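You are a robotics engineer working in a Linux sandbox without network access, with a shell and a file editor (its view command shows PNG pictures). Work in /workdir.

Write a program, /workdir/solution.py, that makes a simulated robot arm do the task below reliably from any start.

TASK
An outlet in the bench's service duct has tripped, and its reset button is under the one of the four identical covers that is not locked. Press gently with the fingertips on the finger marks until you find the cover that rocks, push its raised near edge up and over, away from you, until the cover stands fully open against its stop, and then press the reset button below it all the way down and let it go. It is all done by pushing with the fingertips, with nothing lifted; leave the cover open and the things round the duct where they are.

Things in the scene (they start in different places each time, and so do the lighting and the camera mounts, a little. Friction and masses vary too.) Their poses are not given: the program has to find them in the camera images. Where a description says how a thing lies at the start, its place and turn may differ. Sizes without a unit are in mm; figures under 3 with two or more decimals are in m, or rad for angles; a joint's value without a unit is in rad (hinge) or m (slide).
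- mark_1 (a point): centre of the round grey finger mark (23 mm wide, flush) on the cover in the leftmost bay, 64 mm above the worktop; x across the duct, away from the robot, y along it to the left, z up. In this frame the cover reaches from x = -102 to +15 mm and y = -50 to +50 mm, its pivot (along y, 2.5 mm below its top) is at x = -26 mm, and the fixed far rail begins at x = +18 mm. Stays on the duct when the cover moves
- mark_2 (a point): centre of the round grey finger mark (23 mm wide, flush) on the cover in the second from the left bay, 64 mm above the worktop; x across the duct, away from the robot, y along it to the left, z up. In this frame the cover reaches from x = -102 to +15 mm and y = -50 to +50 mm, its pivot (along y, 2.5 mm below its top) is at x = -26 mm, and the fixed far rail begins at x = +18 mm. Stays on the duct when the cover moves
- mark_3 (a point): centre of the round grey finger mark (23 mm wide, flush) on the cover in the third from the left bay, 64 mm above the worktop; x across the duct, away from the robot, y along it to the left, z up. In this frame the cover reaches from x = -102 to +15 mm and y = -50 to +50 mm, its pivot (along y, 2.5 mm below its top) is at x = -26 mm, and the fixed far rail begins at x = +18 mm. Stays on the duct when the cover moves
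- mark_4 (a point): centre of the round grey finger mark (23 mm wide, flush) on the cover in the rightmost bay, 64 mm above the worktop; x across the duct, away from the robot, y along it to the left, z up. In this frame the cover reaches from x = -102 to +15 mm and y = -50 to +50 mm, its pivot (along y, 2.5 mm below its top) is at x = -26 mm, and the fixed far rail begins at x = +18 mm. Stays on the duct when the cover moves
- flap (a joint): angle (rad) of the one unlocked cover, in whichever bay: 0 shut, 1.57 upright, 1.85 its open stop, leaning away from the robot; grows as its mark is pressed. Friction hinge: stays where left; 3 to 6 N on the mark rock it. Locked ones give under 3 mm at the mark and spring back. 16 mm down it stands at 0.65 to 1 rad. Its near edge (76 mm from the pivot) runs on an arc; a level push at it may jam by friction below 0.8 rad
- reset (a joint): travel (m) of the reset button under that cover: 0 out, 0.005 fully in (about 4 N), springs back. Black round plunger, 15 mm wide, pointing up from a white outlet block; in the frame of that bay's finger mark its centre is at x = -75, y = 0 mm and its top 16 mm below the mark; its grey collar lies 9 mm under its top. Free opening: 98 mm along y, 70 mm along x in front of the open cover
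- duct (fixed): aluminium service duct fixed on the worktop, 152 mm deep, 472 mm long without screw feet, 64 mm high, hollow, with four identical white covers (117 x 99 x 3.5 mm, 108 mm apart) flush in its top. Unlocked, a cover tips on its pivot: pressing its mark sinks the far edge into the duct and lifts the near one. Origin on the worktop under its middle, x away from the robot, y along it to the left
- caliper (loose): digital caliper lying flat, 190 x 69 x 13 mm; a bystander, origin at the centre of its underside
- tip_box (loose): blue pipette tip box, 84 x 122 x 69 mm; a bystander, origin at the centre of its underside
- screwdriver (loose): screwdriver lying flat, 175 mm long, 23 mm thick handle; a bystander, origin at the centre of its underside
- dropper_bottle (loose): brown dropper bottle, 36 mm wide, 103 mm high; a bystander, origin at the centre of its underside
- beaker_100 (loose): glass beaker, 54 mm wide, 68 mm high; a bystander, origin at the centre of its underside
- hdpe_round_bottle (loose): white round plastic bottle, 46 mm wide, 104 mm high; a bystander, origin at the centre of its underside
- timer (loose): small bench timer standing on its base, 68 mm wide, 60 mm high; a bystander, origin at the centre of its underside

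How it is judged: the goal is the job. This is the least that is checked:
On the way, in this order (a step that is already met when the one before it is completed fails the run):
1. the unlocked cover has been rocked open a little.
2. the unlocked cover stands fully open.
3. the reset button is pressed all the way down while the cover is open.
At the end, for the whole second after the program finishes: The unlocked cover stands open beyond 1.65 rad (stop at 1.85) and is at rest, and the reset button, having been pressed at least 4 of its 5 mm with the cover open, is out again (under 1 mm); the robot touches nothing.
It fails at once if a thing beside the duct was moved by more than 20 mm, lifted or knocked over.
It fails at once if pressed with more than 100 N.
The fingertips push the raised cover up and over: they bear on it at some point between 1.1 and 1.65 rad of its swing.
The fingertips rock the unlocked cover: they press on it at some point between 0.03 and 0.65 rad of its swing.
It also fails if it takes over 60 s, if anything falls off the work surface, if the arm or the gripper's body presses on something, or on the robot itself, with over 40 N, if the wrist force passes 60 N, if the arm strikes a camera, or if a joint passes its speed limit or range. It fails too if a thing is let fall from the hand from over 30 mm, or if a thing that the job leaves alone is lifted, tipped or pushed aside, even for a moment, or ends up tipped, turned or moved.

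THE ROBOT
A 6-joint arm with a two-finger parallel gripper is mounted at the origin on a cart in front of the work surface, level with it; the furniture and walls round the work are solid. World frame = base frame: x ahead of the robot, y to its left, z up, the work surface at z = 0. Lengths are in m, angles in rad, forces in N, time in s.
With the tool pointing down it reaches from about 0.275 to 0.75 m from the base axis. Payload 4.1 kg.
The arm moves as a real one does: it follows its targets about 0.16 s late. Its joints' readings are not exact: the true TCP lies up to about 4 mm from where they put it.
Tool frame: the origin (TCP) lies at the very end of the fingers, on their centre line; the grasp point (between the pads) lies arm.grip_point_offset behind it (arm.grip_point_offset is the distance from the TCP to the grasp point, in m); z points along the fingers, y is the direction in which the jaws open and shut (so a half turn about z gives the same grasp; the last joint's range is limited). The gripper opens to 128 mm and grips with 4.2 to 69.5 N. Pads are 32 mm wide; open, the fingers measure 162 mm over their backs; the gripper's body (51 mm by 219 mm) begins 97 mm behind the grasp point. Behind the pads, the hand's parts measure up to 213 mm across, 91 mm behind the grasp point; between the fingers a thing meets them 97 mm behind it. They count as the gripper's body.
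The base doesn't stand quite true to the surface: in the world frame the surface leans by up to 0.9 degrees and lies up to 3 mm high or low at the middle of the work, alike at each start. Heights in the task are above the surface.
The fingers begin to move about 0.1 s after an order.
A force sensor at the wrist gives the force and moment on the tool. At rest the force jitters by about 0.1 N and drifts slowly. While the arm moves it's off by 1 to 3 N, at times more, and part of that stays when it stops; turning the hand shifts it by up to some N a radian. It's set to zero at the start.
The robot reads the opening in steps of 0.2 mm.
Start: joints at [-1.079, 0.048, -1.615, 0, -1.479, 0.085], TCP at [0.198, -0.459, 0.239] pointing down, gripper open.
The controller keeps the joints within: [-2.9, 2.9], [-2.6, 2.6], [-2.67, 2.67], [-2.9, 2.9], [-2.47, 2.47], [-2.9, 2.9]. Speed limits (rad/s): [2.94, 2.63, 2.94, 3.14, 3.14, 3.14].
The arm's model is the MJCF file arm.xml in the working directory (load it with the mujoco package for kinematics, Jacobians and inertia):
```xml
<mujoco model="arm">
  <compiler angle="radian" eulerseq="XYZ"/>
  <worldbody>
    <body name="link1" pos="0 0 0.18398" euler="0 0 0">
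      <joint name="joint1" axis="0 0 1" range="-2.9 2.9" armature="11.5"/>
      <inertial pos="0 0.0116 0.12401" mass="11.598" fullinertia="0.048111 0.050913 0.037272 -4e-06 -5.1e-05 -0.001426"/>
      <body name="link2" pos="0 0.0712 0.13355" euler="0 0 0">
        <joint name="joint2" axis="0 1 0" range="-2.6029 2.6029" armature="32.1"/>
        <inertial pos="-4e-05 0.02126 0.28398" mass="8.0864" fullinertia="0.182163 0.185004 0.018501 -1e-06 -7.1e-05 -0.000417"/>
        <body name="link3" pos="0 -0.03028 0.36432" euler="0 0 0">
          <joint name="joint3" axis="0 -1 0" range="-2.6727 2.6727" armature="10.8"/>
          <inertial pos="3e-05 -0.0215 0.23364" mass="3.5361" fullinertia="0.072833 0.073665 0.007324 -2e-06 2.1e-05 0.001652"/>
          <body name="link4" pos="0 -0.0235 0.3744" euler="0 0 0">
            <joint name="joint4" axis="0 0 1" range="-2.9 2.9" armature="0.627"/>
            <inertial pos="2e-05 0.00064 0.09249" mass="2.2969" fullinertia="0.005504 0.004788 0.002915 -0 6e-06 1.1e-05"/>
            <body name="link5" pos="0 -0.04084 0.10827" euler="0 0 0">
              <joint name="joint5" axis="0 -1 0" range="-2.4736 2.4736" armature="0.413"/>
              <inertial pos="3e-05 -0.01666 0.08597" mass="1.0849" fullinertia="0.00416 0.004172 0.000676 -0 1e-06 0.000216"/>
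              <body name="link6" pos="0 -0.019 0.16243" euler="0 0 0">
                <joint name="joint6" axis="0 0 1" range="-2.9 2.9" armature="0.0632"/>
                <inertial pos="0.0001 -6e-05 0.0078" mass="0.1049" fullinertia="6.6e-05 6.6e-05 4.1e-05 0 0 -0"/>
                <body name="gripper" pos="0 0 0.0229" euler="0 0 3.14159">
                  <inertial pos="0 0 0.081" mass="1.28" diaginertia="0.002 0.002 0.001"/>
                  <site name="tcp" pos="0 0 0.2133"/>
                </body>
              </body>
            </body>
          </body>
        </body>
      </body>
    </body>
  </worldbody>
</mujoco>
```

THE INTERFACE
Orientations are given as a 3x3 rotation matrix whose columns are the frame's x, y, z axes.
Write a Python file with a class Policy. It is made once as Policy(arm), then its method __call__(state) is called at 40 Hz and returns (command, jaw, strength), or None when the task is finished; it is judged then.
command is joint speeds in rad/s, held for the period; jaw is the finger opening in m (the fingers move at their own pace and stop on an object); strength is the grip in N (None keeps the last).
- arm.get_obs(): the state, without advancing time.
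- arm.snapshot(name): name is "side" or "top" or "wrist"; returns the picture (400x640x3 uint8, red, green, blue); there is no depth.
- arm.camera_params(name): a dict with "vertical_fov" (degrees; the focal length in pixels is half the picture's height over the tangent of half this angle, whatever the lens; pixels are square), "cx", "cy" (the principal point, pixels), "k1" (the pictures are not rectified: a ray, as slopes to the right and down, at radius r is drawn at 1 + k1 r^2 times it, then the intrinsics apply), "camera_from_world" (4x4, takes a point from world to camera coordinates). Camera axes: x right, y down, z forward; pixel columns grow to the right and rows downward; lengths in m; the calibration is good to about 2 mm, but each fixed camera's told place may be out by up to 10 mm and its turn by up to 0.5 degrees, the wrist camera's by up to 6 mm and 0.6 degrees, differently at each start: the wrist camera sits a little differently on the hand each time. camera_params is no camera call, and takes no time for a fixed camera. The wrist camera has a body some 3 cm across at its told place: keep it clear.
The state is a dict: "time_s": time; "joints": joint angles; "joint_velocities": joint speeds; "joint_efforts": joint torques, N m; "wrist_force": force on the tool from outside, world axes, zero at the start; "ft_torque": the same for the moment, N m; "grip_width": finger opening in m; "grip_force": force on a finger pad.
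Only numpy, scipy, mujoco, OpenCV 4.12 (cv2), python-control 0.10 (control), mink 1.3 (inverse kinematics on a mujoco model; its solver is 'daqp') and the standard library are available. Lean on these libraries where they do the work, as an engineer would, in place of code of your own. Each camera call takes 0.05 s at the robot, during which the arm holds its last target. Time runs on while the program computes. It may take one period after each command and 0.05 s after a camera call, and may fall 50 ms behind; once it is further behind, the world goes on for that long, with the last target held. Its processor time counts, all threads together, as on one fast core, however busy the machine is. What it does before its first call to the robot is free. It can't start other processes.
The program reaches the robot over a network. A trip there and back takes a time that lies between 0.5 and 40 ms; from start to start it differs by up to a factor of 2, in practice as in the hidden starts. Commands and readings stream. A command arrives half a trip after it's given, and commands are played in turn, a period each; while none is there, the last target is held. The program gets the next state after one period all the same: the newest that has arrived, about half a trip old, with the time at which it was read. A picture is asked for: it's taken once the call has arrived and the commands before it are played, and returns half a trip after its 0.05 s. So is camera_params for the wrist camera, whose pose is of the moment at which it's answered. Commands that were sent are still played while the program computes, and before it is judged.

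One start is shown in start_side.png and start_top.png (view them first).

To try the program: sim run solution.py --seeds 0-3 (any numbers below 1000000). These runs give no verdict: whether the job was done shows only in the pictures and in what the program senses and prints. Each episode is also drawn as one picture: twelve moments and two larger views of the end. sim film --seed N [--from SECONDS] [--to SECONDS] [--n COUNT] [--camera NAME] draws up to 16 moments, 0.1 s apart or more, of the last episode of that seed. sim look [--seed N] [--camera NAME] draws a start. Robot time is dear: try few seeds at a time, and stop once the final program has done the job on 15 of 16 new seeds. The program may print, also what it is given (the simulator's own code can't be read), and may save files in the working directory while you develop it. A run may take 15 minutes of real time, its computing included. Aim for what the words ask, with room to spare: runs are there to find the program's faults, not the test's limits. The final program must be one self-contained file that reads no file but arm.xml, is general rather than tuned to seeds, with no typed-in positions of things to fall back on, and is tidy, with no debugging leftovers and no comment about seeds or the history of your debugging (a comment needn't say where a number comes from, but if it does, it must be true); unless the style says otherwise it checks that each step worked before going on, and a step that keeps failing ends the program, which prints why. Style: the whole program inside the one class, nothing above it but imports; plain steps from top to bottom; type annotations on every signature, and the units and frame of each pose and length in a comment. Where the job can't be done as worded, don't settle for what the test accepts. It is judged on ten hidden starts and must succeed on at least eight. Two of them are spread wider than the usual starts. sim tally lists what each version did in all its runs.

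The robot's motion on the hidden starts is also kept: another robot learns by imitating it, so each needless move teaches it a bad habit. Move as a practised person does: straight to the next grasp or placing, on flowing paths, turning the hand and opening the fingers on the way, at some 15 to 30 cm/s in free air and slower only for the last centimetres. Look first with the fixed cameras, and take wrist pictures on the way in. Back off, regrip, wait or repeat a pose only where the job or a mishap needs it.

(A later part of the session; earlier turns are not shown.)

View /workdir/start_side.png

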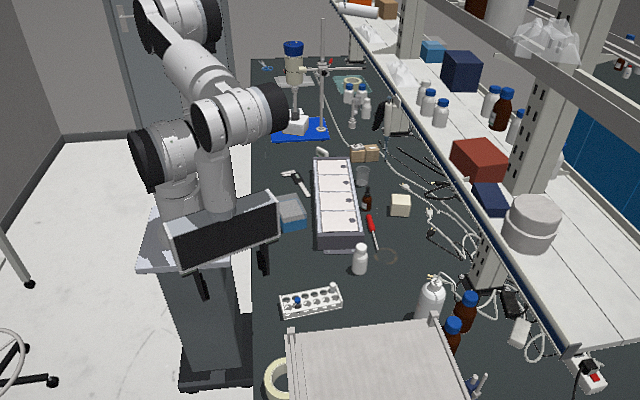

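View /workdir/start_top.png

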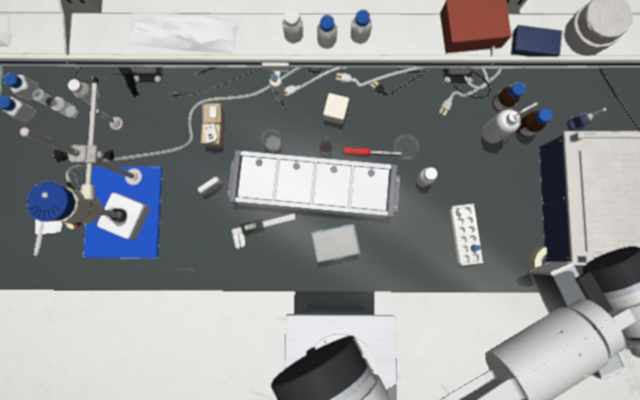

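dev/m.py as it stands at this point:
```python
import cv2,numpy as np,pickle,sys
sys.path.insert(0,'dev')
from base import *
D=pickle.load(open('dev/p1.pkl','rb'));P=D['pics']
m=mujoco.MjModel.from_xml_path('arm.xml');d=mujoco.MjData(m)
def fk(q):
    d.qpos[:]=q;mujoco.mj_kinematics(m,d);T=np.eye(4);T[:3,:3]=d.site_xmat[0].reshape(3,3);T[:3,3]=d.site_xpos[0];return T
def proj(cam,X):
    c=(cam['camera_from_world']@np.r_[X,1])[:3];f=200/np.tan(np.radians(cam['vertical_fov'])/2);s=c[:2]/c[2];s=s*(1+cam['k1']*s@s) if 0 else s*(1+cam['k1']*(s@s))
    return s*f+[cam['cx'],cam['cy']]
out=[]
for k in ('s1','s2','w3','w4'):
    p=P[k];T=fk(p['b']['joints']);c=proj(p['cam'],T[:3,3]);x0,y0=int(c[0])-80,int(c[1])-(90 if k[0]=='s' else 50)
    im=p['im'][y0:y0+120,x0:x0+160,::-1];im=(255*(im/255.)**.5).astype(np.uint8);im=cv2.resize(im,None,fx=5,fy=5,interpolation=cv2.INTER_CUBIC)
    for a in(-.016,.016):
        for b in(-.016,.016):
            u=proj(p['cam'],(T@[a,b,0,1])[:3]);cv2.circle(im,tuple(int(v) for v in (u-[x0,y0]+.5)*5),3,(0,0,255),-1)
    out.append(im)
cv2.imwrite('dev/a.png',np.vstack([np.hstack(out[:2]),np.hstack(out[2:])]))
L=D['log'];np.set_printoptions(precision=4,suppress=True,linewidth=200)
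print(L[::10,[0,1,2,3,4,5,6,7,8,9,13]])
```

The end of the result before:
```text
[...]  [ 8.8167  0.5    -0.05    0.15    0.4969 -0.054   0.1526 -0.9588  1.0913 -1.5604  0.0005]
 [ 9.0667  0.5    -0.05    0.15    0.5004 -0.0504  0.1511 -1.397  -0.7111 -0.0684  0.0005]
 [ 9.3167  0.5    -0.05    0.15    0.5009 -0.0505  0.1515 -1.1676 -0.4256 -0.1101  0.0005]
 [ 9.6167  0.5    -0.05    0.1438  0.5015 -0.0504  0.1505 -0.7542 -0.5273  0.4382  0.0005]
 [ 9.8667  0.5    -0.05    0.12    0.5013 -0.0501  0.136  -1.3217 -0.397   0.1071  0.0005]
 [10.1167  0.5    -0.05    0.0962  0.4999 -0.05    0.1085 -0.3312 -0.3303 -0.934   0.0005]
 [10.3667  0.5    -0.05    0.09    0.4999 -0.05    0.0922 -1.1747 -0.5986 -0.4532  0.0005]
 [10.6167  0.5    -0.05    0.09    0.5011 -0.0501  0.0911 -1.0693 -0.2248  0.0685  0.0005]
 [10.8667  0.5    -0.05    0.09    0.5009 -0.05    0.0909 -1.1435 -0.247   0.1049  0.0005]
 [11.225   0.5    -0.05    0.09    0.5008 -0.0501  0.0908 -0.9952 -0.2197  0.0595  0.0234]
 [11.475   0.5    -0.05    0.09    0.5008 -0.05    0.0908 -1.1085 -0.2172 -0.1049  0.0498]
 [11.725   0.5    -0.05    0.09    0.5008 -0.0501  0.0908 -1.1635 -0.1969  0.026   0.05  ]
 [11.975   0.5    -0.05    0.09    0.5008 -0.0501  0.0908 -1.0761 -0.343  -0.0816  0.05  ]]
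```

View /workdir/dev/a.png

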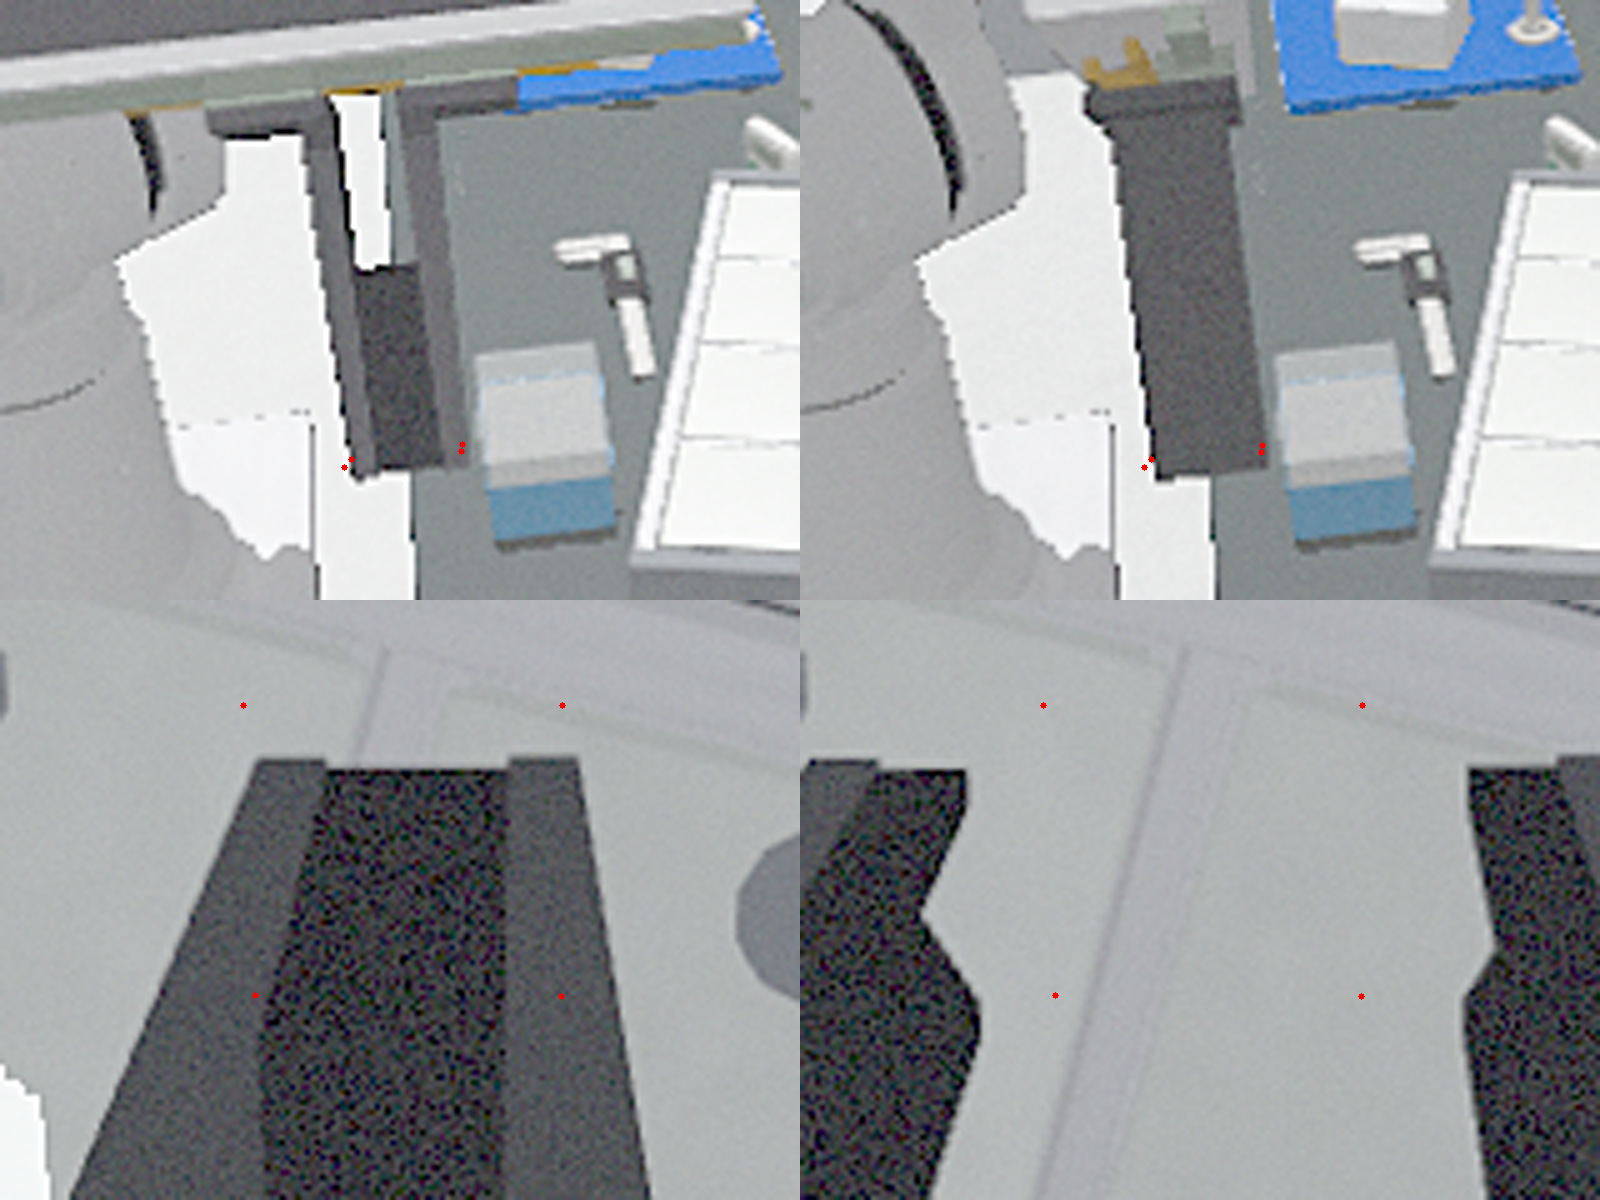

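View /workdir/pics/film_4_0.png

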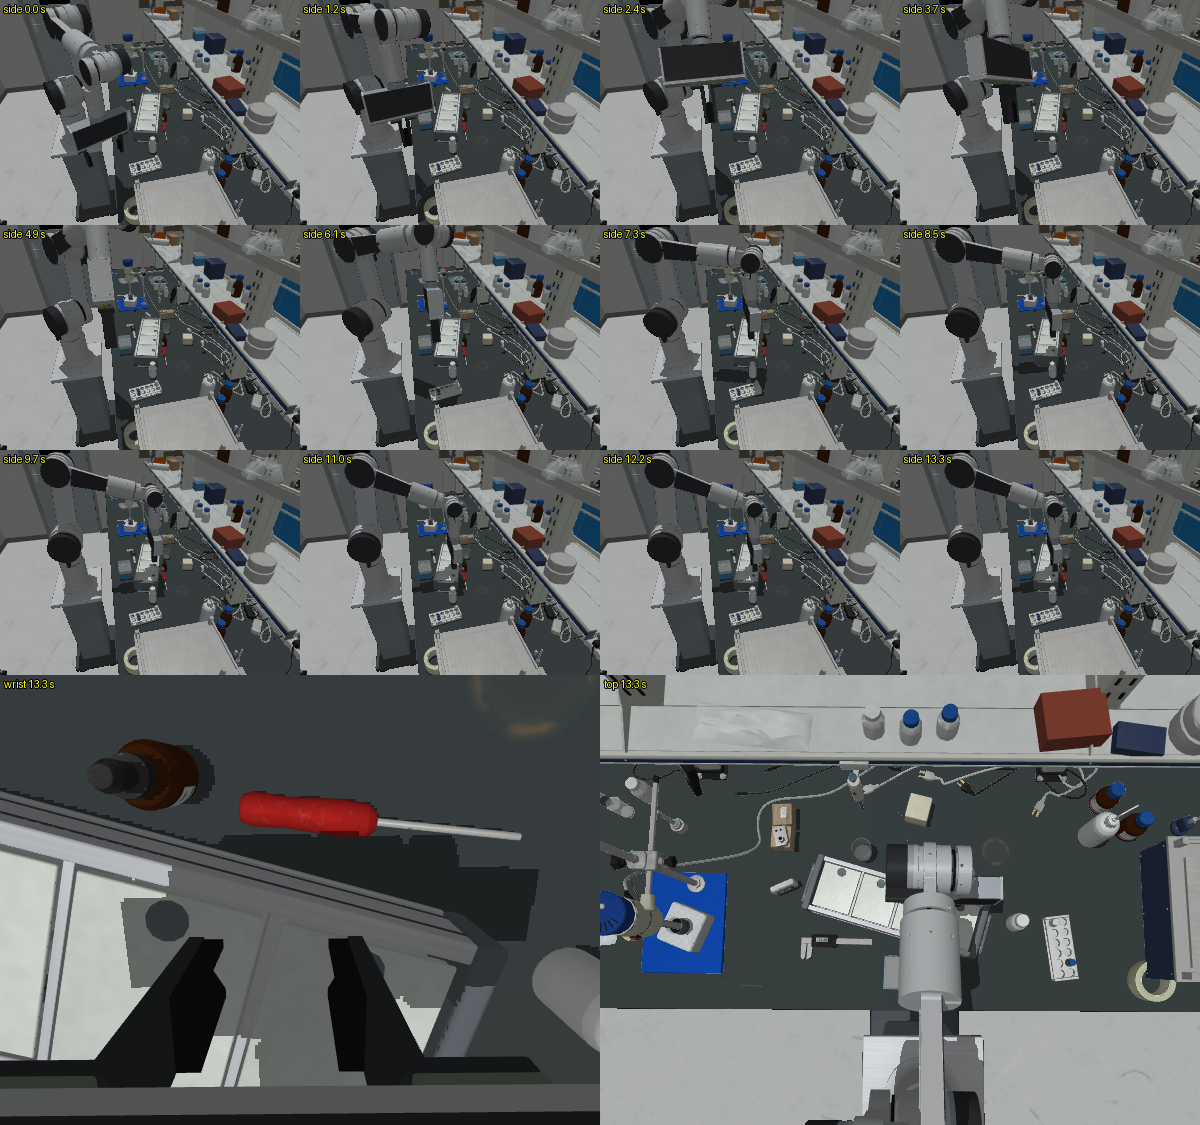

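```bash
cd /workdir; mkdir -p dev/look; for s in $(seq 0 29); do for c in wrist top; do sim look --seed $s --camera $c >/dev/null; mv pics/look_$s.png dev/look/${c}_$s.png; done; done
cat > dev/m.py <<'E'
import cv2,numpy as np
ims=[cv2.imread(f'dev/look/wrist_{s}.png')[190:390,60:600] for s in range(18)]
ims=[(255*(i/255.)**.6).astype(np.uint8) for i in ims]
cv2.imwrite('dev/a.png',np.vstack([np.hstack(ims[i:i+3]) for i in range(0,18,3)]))
E
python dev/m.py
```

View /workdir/dev/a.png

```text
mv: cannot stat 'pics/look_0.png': No such file or directory
mv: cannot stat 'pics/look_0.png': No such file or directory
mv: cannot stat 'pics/look_1.png': No such file or directory
mv: cannot stat 'pics/look_2.png': No such file or directory
mv: cannot stat 'pics/look_3.png': No such file or directory
mv: cannot stat 'pics/look_4.png': No such file or directory
mv: cannot stat 'pics/look_5.png': No such file or directory
mv: cannot stat 'pics/look_6.png': No such file or directory
mv: cannot stat 'pics/look_7.png': No such file or directory
mv: cannot stat 'pics/look_8.png': No such file or directory
mv: cannot stat 'pics/look_9.png': No such file or directory
mv: cannot stat 'pics/look_10.png': No such file or directory
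mv: cannot stat 'pics/look_11.png': No such file or directory
mv: cannot stat 'pics/look_12.png': No such file or directory
mv: cannot stat 'pics/look_13.png': No such file or directory
mv: cannot stat 'pics/look_14.png': No such file or directory
mv: cannot stat 'pics/look_15.png': No such file or directory
mv: cannot stat 'pics/look_16.png': No such file or directory
mv: cannot stat 'pics/look_17.png': No such file or directory
mv: cannot stat 'pics/look_18.png': No such file or directory
mv: cannot stat 'pics/look_19.png': No such file or directory
mv: cannot stat 'pics/look_20.png': No such file or directory
mv: cannot stat 'pics/look_21.png': No such file or directory
mv: cannot stat 'pics/look_22.png': No such file or directory
mv: cannot stat 'pics/look_23.png': No such file or directory
mv: cannot stat 'pics/look_24.png': No such file or directory
mv: cannot stat 'pics/look_25.png': No such file or directory
mv: cannot stat 'pics/look_26.png': No such file or directory
mv: cannot stat 'pics/look_27.png': No such file or directory
mv: cannot stat 'pics/look_28.png': No such file or directory
mv: cannot stat 'pics/look_29.png': No such file or directory
[ WARN:0@0.010] global loadsave.cpp:275 findDecoder imread_('dev/look/wrist_0.png'): can't open/read file: check file path/integrity
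Traceback (most recent call last):
  File "/workdir/dev/m.py", line 2, in <module>
    ims=[cv2.imread(f'dev/look/wrist_{s}.png')[190:390,60:600] for s in range(18)]
         ~~~~~~~~~~~~~~~~~~~~~~~~~~~~~~~~~~~~~^^^^^^^^^^^^^^^^
TypeError: 'NoneType' object is not subscriptable
```

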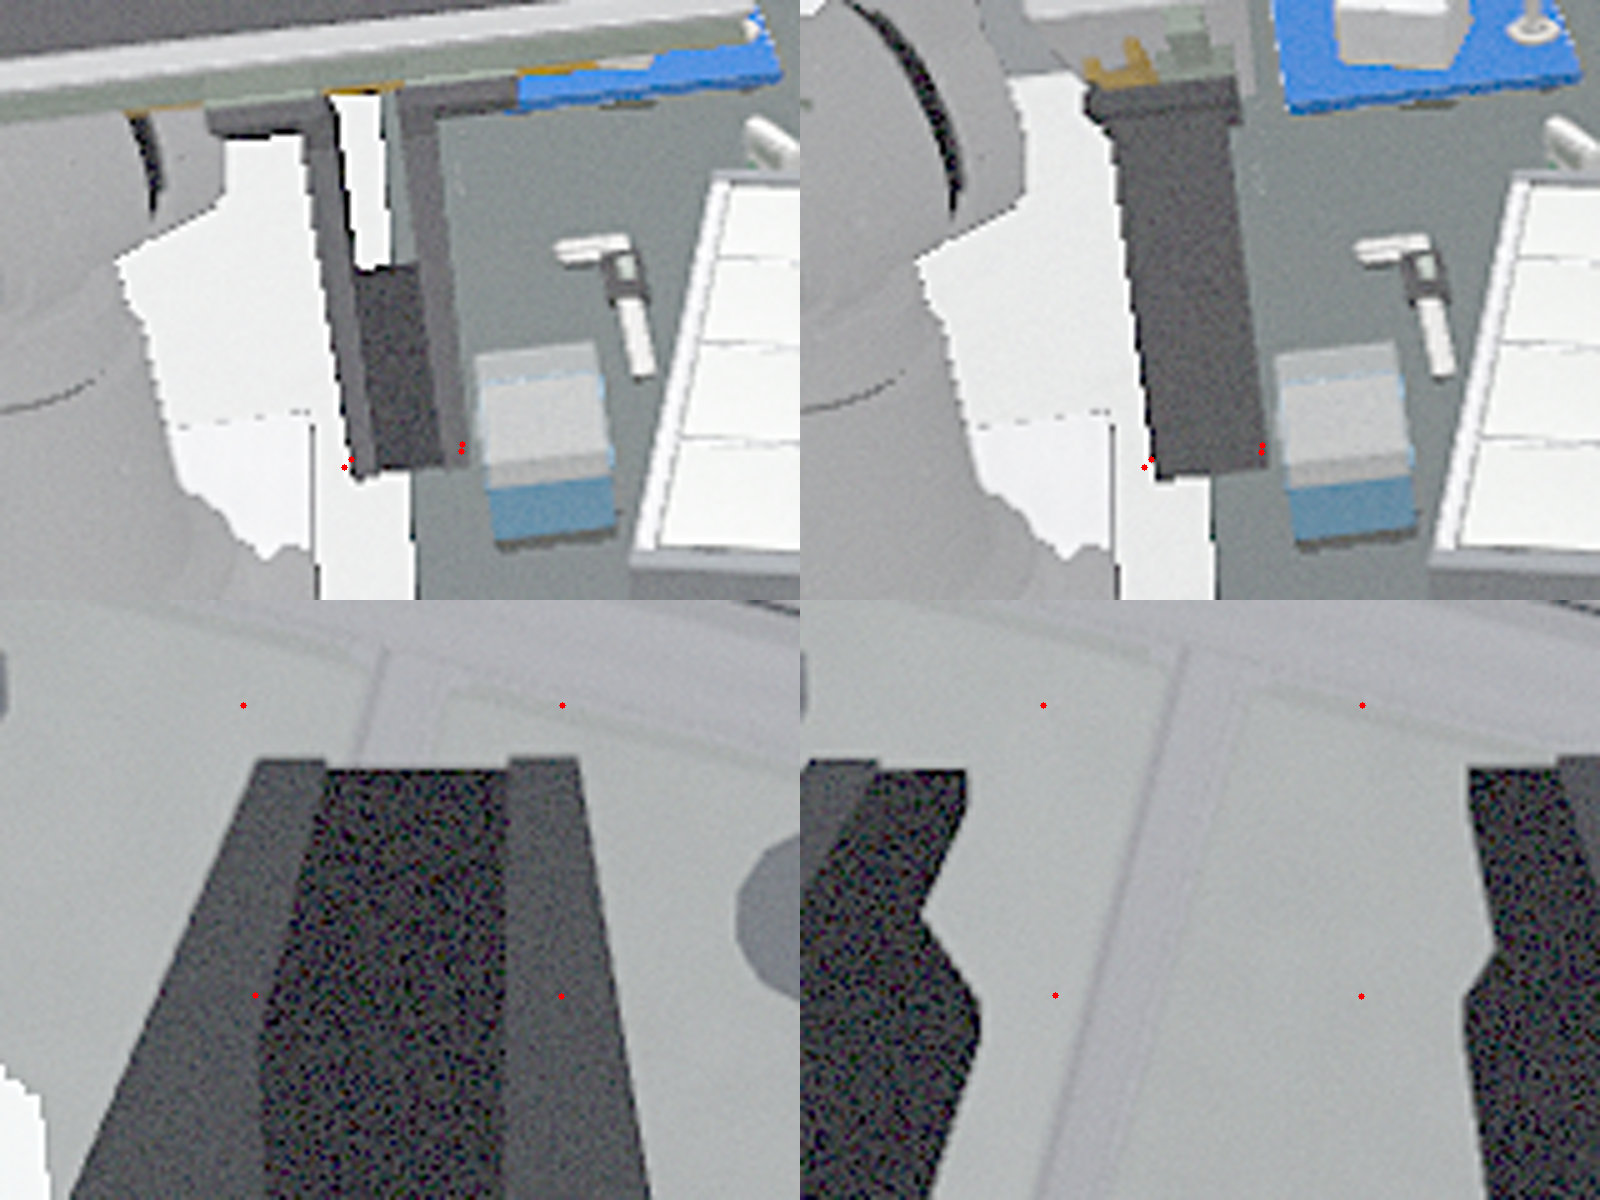

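```bash
cd /workdir; ls pics | tr '\n' ' '; rm dev/look/*; ls pics | grep look | wc -l; sim look --seed 0 --camera wrist
```

```text
film_4_0.png look_30.png look_31.png look_32.png look_33.png look_34.png look_35.png look_36.png look_37.png look_38.png look_39.png look_40.png look_41.png look_42.png look_43.png look_44.png look_45.png look_46.png look_47.png look_48.png look_49.png look_50.png look_51.png look_52.png look_53.png look_54.png look_55.png look_56.png look_57.png look_58.png look_59.png look_60.png look_61.png look_62.png look_63.png look_64.png look_65.png look_66.png look_67.png look_68.png look_69.png 40
picture: /workdir/pics/look_70.png
```

```bash
cd /workdir; for s in $(seq 10 29); do cp pics/look_$((10+2*s)).png dev/look/wrist_$s.png; cp pics/look_$((11+2*s)).png dev/look/top_$s.png; done
cat > dev/m.py <<'E'
import cv2,numpy as np
ims=[cv2.imread(f'dev/look/wrist_{s}.png')[190:390,60:600] for s in range(10,28)]
ims=[(255*(i/255.)**.6).astype(np.uint8) for i in ims]
cv2.imwrite('dev/a.png',np.vstack([np.hstack(ims[i:i+3]) for i in range(0,18,3)]))
ims=[cv2.imread(f'dev/look/top_{s}.png')[70:330,140:500] for s in range(10,30)]
cv2.imwrite('dev/b.png',np.vstack([np.hstack(ims[i:i+4]) for i in range(0,20,4)]))
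E
python dev/m.py
```

View /workdir/dev/a.png

View /workdir/dev/b.png

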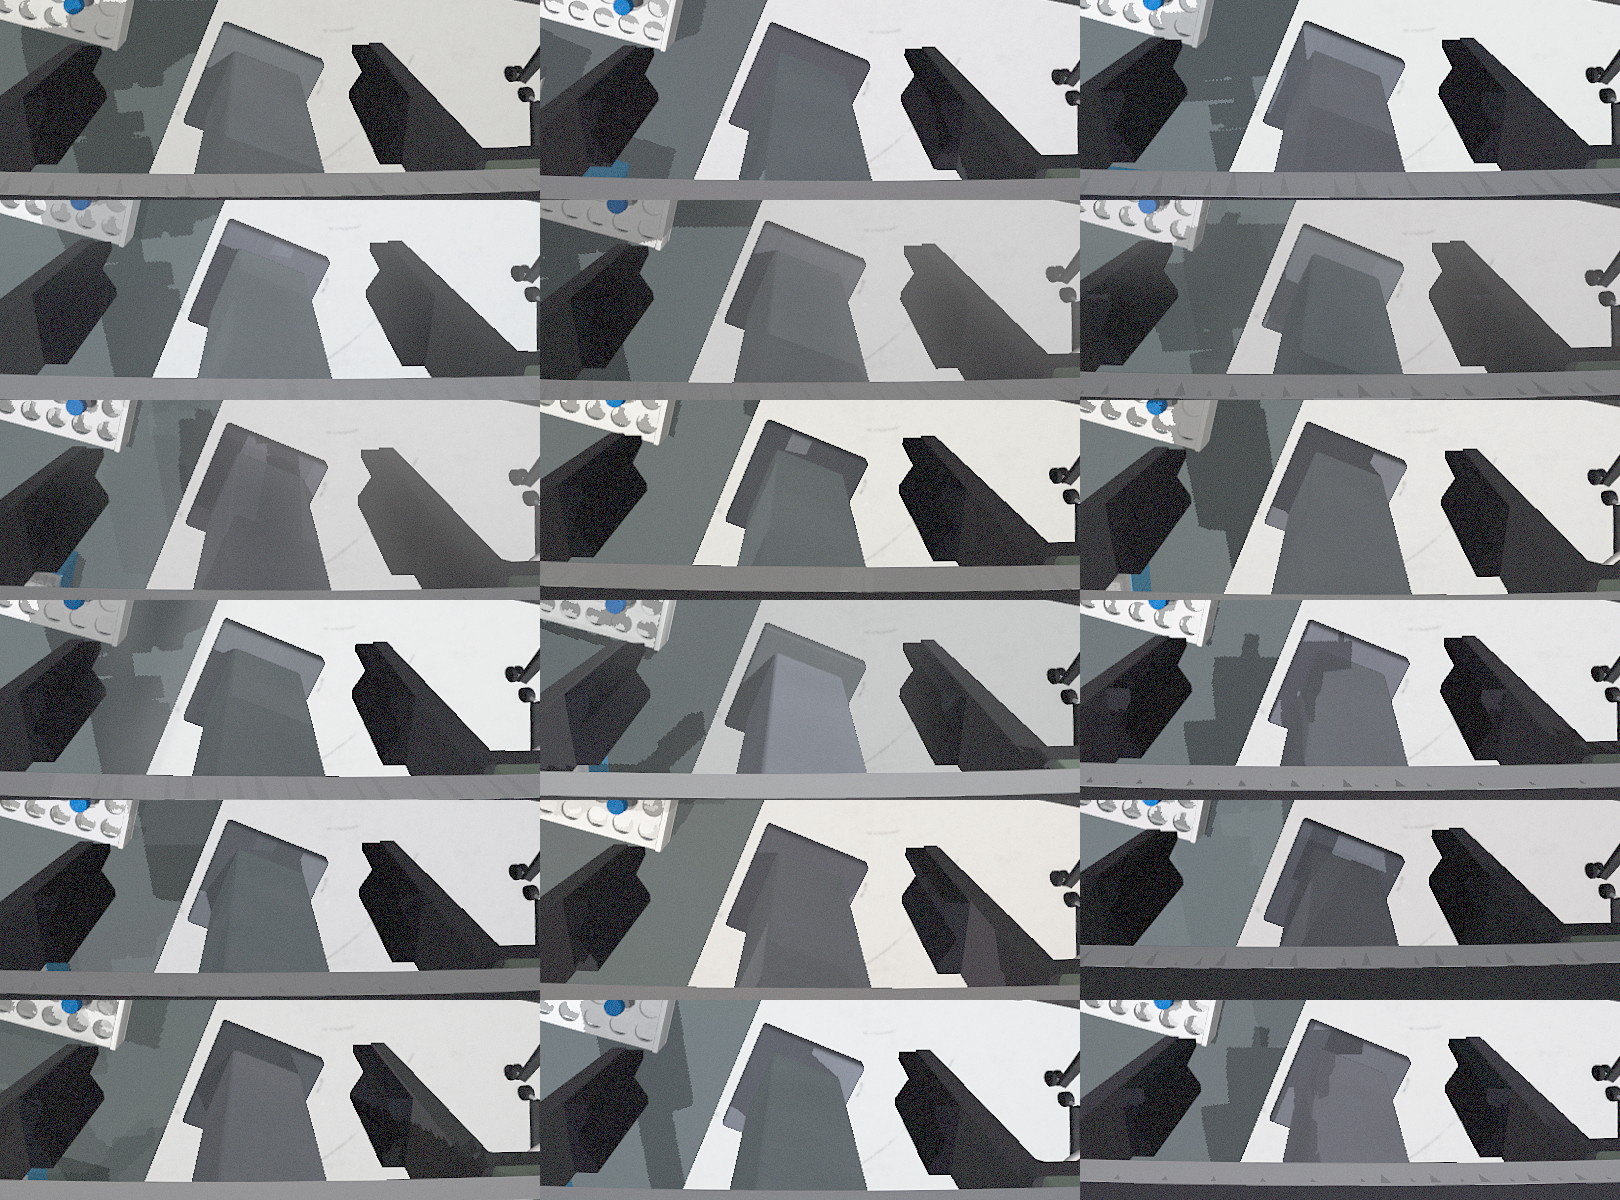

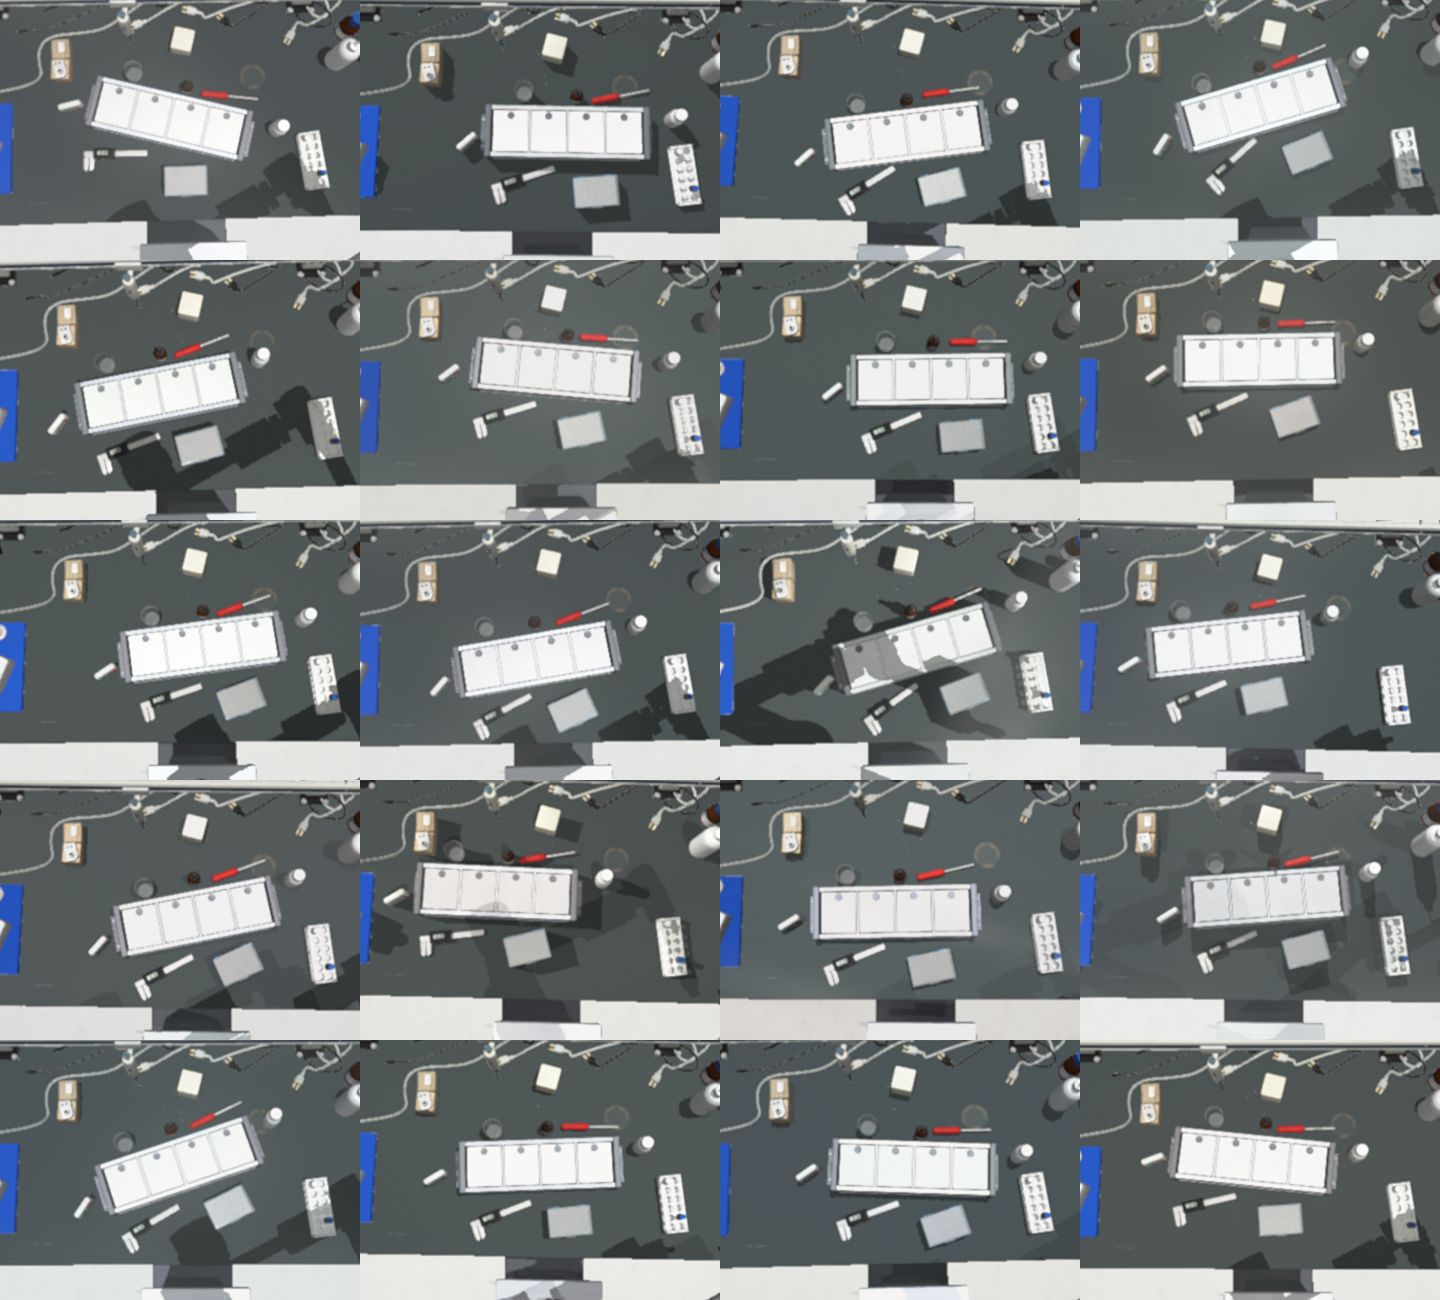

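```bash
cd /workdir; cat > dev/fing.py <<'E'
import cv2,numpy as np,pickle,glob,mujoco
from scipy.optimize import least_squares
from scipy.ndimage import map_coordinates
from scipy.spatial.transform import Rotation as Rot
np.set_printoptions(precision=2,suppress=True,linewidth=200)
d=pickle.load(open(sorted(glob.glob('dev/p0*.pkl'))[0],'rb'))
m=mujoco.MjModel.from_xml_path('arm.xml');D=mujoco.MjData(m);D.qpos[:]=d['obs']['joints'];mujoco.mj_kinematics(m,D)
T=np.eye(4);T[:3,:3]=D.site_xmat[0].reshape(3,3);T[:3,3]=D.site_xpos[0]
cam=d['wrist'][1];C=cam['camera_from_world']@T;f=200/np.tan(np.radians(cam['vertical_fov'])/2)
def proj(P,c): # mm
    X=(P/1000@C[:3,:3].T+C[:3,3])*1000
    X=Rot.from_rotvec(np.radians(c[3:])).apply(X)+c[:3]
    s=X[:,:2]/X[:,2:];return s*(1+cam['k1']*(s*s).sum(1,keepdims=True))*f+[cam['cx'],cam['cy']]
G=64.
# shape: shell x, back y, back taper, pad x, pad z, pad near x, inner y
def edges(sh):
    xs,yb,tp,zp,xn,zs=sh;E=[]
    for s in(1,-1):
        e=[((xs,G+yb+tp*.7,-70),(xs,G+yb+tp*.03,-3),14),((xs,G+yb-1.5,zs),(xs,G+10.5,zs),4),((16,G+7.5,zp),(16,G+1.5,zp),4),((16,G,zp),(12,G,zp),3),((-xn,G,-4),(-xn,G,-40),10)]
        for a,b,n in e:
            a=np.array(a)*[1,s,1];b=np.array(b)*[1,s,1];t=np.linspace(0,1,n)[:,None];P=a+t*(b-a);E.append(np.c_[P,P+.01*(b-a),np.full(n,s)])
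    return np.vstack(E)
def pts(sh,c):
    E=edges(sh);u=proj(E[:,:3],c);t=proj(E[:,3:6],c)-u;t/=np.linalg.norm(t,axis=1,keepdims=True)
    return u,np.c_[-t[:,1],t[:,0]]*E[:,6:]
sh=np.array([16,16.5,0,-1,16,0.])
ims=[cv2.GaussianBlur(cv2.imread(f'dev/look/wrist_{s}.png',0).astype(np.float32),(0,0),.8) for s in range(10,30)]
smp=lambda I,u:map_coordinates(I,[u[...,1],u[...,0]],order=1,mode='nearest')
cs=[]
for I in ims:
    best=(-1e9,)
    for z in range(-6,7,2):
        u,n=pts(sh,np.r_[0,0,z,0,0,0]);g=np.stack(np.meshgrid(np.arange(-20,21),np.arange(-20,21)),-1).reshape(-1,1,2)
        sc=np.clip(smp(I,u+g+2*n)-smp(I,u+g-2*n),-15,15).mean(1);i=sc.argmax()
        if sc[i]>best[0]:best=(sc[i],np.r_[g[i,0]/f*205,z,0,0,0])
    cs.append(best[1]);print(best)
cs=np.array(cs)
for it in range(4):
    obs=[]
    for I,c in zip(ims,cs):
        u,n=pts(sh,c);k=np.arange(-3,3.01,.1);q=u[:,None]+k[None,:,None]*n[:,None];g=smp(I,q+.7*n[:,None])-smp(I,q-.7*n[:,None]);i=g.argmax(1)
        obs.append((u+k[i,None]*n,n,g.max(1)>5))
    def res(x):
        r=[]
        for j,(o,n,w) in enumerate(obs):
            c=x[6+6*j:12+6*j];r+=[((pts(x[:6],c)[0]-o)*n).sum(1)*w/.3,c/[3,3,3,.3,.3,.3]]
        return np.concatenate(r)
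    o=least_squares(res,np.r_[sh,cs.ravel()],loss='soft_l1',max_nfev=12);sh=o.x[:6];cs=o.x[6:].reshape(-1,6);print(sh,np.median(abs(o.fun))*.3)
print(cs);print(cs.mean(0),cs.std(0))
out=[]
for j in(0,4):
    im=cv2.resize(cv2.imread(f'dev/look/wrist_{10+j}.png')[220:380,70:570],None,fx=3,fy=3);im=(255*(im/255.)**.5).astype(np.uint8)
    u,n=pts(sh,cs[j])
    for a,b in zip(u,n):
        p=(a-[70,220]+.5)*3;cv2.line(im,tuple(p.astype(int)),tuple((p+8*b).astype(int)),(0,0,255))
    out.append(im)
cv2.imwrite('dev/a.png',np.vstack(out))
E
time python dev/fing.py
```

View /workdir/dev/a.png

```text
(np.float32(14.82349), array([-4.03,  4.03,  4.  ,  0.  ,  0.  ,  0.  ]))
(np.float32(14.972469), array([2.01, 6.04, 2.  , 0.  , 0.  , 0.  ]))
(np.float32(15.0), array([-1.01,  1.01, -6.  ,  0.  ,  0.  ,  0.  ]))
(np.float32(14.76407), array([ 3.02,  2.01, -4.  ,  0.  ,  0.  ,  0.  ]))
(np.float32(14.431485), array([ 1.01,  4.53, -2.  ,  0.  ,  0.  ,  0.  ]))
(np.float32(14.655564), array([-6.04,  2.01, -6.  ,  0.  ,  0.  ,  0.  ]))
(np.float32(14.999789), array([-1.01,  6.04, -4.  ,  0.  ,  0.  ,  0.  ]))
(np.float32(14.08949), array([-1.51, -1.51, -6.  ,  0.  ,  0.  ,  0.  ]))
(np.float32(14.759233), array([ 0.5 ,  5.53, -2.  ,  0.  ,  0.  ,  0.  ]))
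(np.float32(14.510762), array([-4.03,  2.52,  0.  ,  0.  ,  0.  ,  0.  ]))
(np.float32(14.684973), array([ 0.5 ,  2.52, -4.  ,  0.  ,  0.  ,  0.  ]))
(np.float32(15.0), array([ 1.01,  0.  , -6.  ,  0.  ,  0.  ,  0.  ]))
(np.float32(15.0), array([1.01, 3.02, 0.  , 0.  , 0.  , 0.  ]))
(np.float32(14.92343), array([ 1.01,  4.53, -6.  ,  0.  ,  0.  ,  0.  ]))
(np.float32(14.445965), array([-4.53, -4.03, -4.  ,  0.  ,  0.  ,  0.  ]))
(np.float32(15.0), array([-4.03,  4.03, -2.  ,  0.  ,  0.  ,  0.  ]))
(np.float32(14.728389), array([-2.01,  6.54, -2.  ,  0.  ,  0.  ,  0.  ]))
(np.float32(15.0), array([ 4.53,  0.5 , -2.  ,  0.  ,  0.  ,  0.  ]))
(np.float32(14.674442), array([-3.02, -2.52,  0.  ,  0.  ,  0.  ,  0.  ]))
(np.float32(14.685034), array([ 1.01,  5.53, -2.  ,  0.  ,  0.  ,  0.  ]))
[16.7  15.87  1.94  0.21 13.82  1.13] 0.16521721060693745
[16.73 15.83  2.45 -0.98 13.7   0.19] 0.15258256047158428
[16.65 15.88  2.44 -2.65 13.7  -1.2 ] 0.1507538950640535
[16.51 16.04  2.43 -2.62 13.71 -0.67] 0.16318677988096877
[[-1.28  3.62  6.77 -0.07 -0.54  0.31]
 [ 2.82  5.15  5.97 -0.09  0.09  0.67]
 [ 1.07  0.26 -2.83 -0.15 -0.42  0.18]
 [ 3.97  2.92 -1.27  0.24 -0.02  0.43]
 [ 3.13  4.51  1.15  0.13 -0.45  0.18]
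 [-3.7   0.04 -1.92 -0.63 -0.42  0.24]
 [-0.27  4.64 -0.75 -0.28 -0.03  0.35]
 [-0.08 -1.09 -3.64 -0.12 -0.04  0.57]
 [ 1.36  5.61 -2.07 -0.12 -0.04  0.38]
 [-0.78  3.66  2.41  0.34 -0.39  0.85]
 [ 1.34  0.74 -0.86 -0.45 -0.27  0.  ]
 [-0.49  0.08 -0.94  0.01  0.35  0.08]
 [ 1.7   3.59  3.85  0.22 -0.09  0.08]
 [ 1.75  3.29 -2.21 -0.3  -0.07  0.57]
 [-3.95 -3.25  1.48  0.07 -0.22 -0.2 ]
 [-0.59  4.18  3.74  0.18 -0.7   0.38]
 [ 0.86  5.85  0.93 -0.23 -0.49  0.55]
 [ 3.11  0.95  2.63  0.08  0.33  0.13]
 [-2.22 -0.71  2.18  0.36  0.04  0.22]
 [ 3.37  5.51  1.45  0.15 -0.53  0.24]]
[ 0.56  2.48  0.8  -0.03 -0.19  0.31] [2.2  2.57 2.82 0.25 0.28 0.24]

real	0m23.445s
user	0m33.829s
sys	0m0.098s
```

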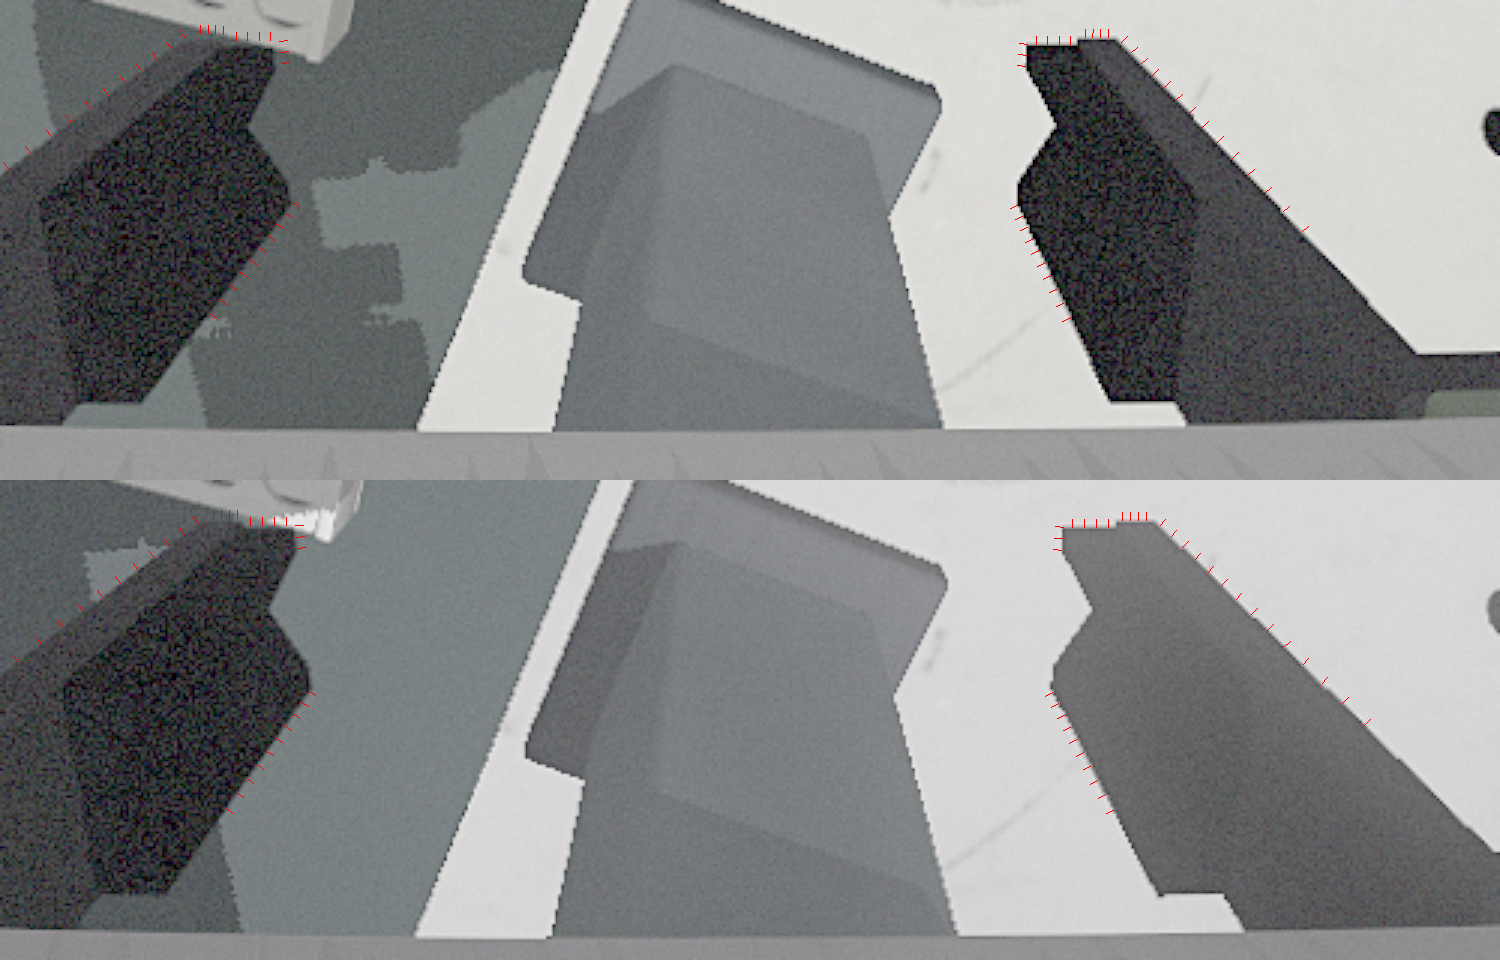

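```bash
cd /workdir; python - <<'E'
s=open('dev/fing.py').read()
a=s.index('def edges');b=s.index('        for a,b,n in e')
s=s[:a]+'''def edges(sh):
    xs,yb,tp,zp,xp,xv,dv,tx=sh;E=[];zs=0
    for s in(1,-1):
        e=[((xs+tx*.6,G+yb+tp*.6,-60),(xs+tx*.03,G+yb+tp*.03,-3),14),((xs,G+yb-1.5,zs),(xs,G+10.5,zs),4),((xp,G+7.5,zp),(xp,G+1.5,zp),4),((xp-1,G,zp),(xp-3,G,zp),2),((xv*.85,G+dv*.15,zp),(xv*.15,G+dv*.85,zp),4),((-xv*.15,G+dv*.85,zp),(-xv*.85,G+dv*.15,zp),4),((-xp,G,-4),(-xp,G,-40),10)]
'''+s[b:]
s=s.replace('sh=np.array([16,16.5,0,-1,16,0.])','sh=np.array([15,16,0,0,14,10,5,0.])').replace('x[6+6*j:12+6*j]','x[8+6*j:14+6*j]').replace('x[:6]','x[:8]').replace('o.x[6:]','o.x[8:]').replace('range(4):\n    obs','range(5):\n    obs').replace(';print(best)','').replace('.astype(np.float32),(0,0),.8)','.astype(np.float32),(0,0),.8)')
s=s.replace("r=[]\n","r=[x[7:8]*10]\n").replace("return np.concatenate(r)","return np.concatenate(r)").replace("loss='soft_l1',max_nfev=12","loss='soft_l1',max_nfev=15")
open('dev/fing.py','w').write(s)
E
time python dev/fing.py
```

View /workdir/dev/a.png

```text
[15.46 16.05  1.56 -1.32 14.83 10.75  5.95  0.51] 0.13180210250707652
[15.63 15.77  2.19 -0.94 14.83 10.69  6.01  0.16] 0.1433122073301455
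[15.58 15.82  2.35 -1.13 14.83 10.67  6.01  0.1 ] 0.15440534312389972
[15.58 15.83  2.29 -1.12 14.83 10.67  6.02  0.1 ] 0.17256357693879693
[15.56 15.85  2.3  -1.16 14.84 10.67  6.02  0.09] 0.1788567892657304
[[-1.11  3.4   3.83  0.03 -0.68  0.1 ]
 [ 2.43  4.95  3.34  0.04  0.11  0.48]
 [ 0.66 -0.59 -4.42 -0.18 -0.31  0.15]
 [ 4.    2.24 -2.83  0.26 -0.04  0.39]
 [ 3.02  3.65 -0.54  0.08 -0.42  0.15]
 [-3.35 -0.59 -3.63 -0.59 -0.52  0.21]
 [-0.12  3.76 -2.37 -0.32 -0.08  0.3 ]
 [ 0.03 -2.04 -4.91 -0.17 -0.07  0.56]
 [ 1.52  5.19 -3.63 -0.02 -0.08  0.38]
 [-0.4   3.47  0.22  0.48 -0.54  0.76]
 [ 1.26 -0.04 -2.36 -0.45 -0.26 -0.03]
 [-0.07 -0.4  -2.45  0.09  0.24  0.09]
 [ 2.02  2.71  2.16  0.17 -0.21 -0.  ]
 [ 1.59  2.84 -4.43 -0.23 -0.08  0.46]
 [-4.14 -4.24  0.17  0.01 -0.16 -0.2 ]
 [-2.41  3.72 -0.17  0.15 -0.41 -0.14]
 [ 1.05  5.15 -0.58 -0.21 -0.56  0.53]
 [ 3.44  0.09  1.33  0.06  0.22  0.11]
 [-1.97 -1.57  0.91  0.34 -0.03  0.21]
 [ 1.35  4.85 -2.25  0.07 -0.21 -0.32]]
[ 0.44  1.83 -1.13 -0.02 -0.2   0.21] [2.15 2.7  2.53 0.25 0.25 0.27]

real	0m31.785s
user	0m42.499s
sys	0m0.123s
```

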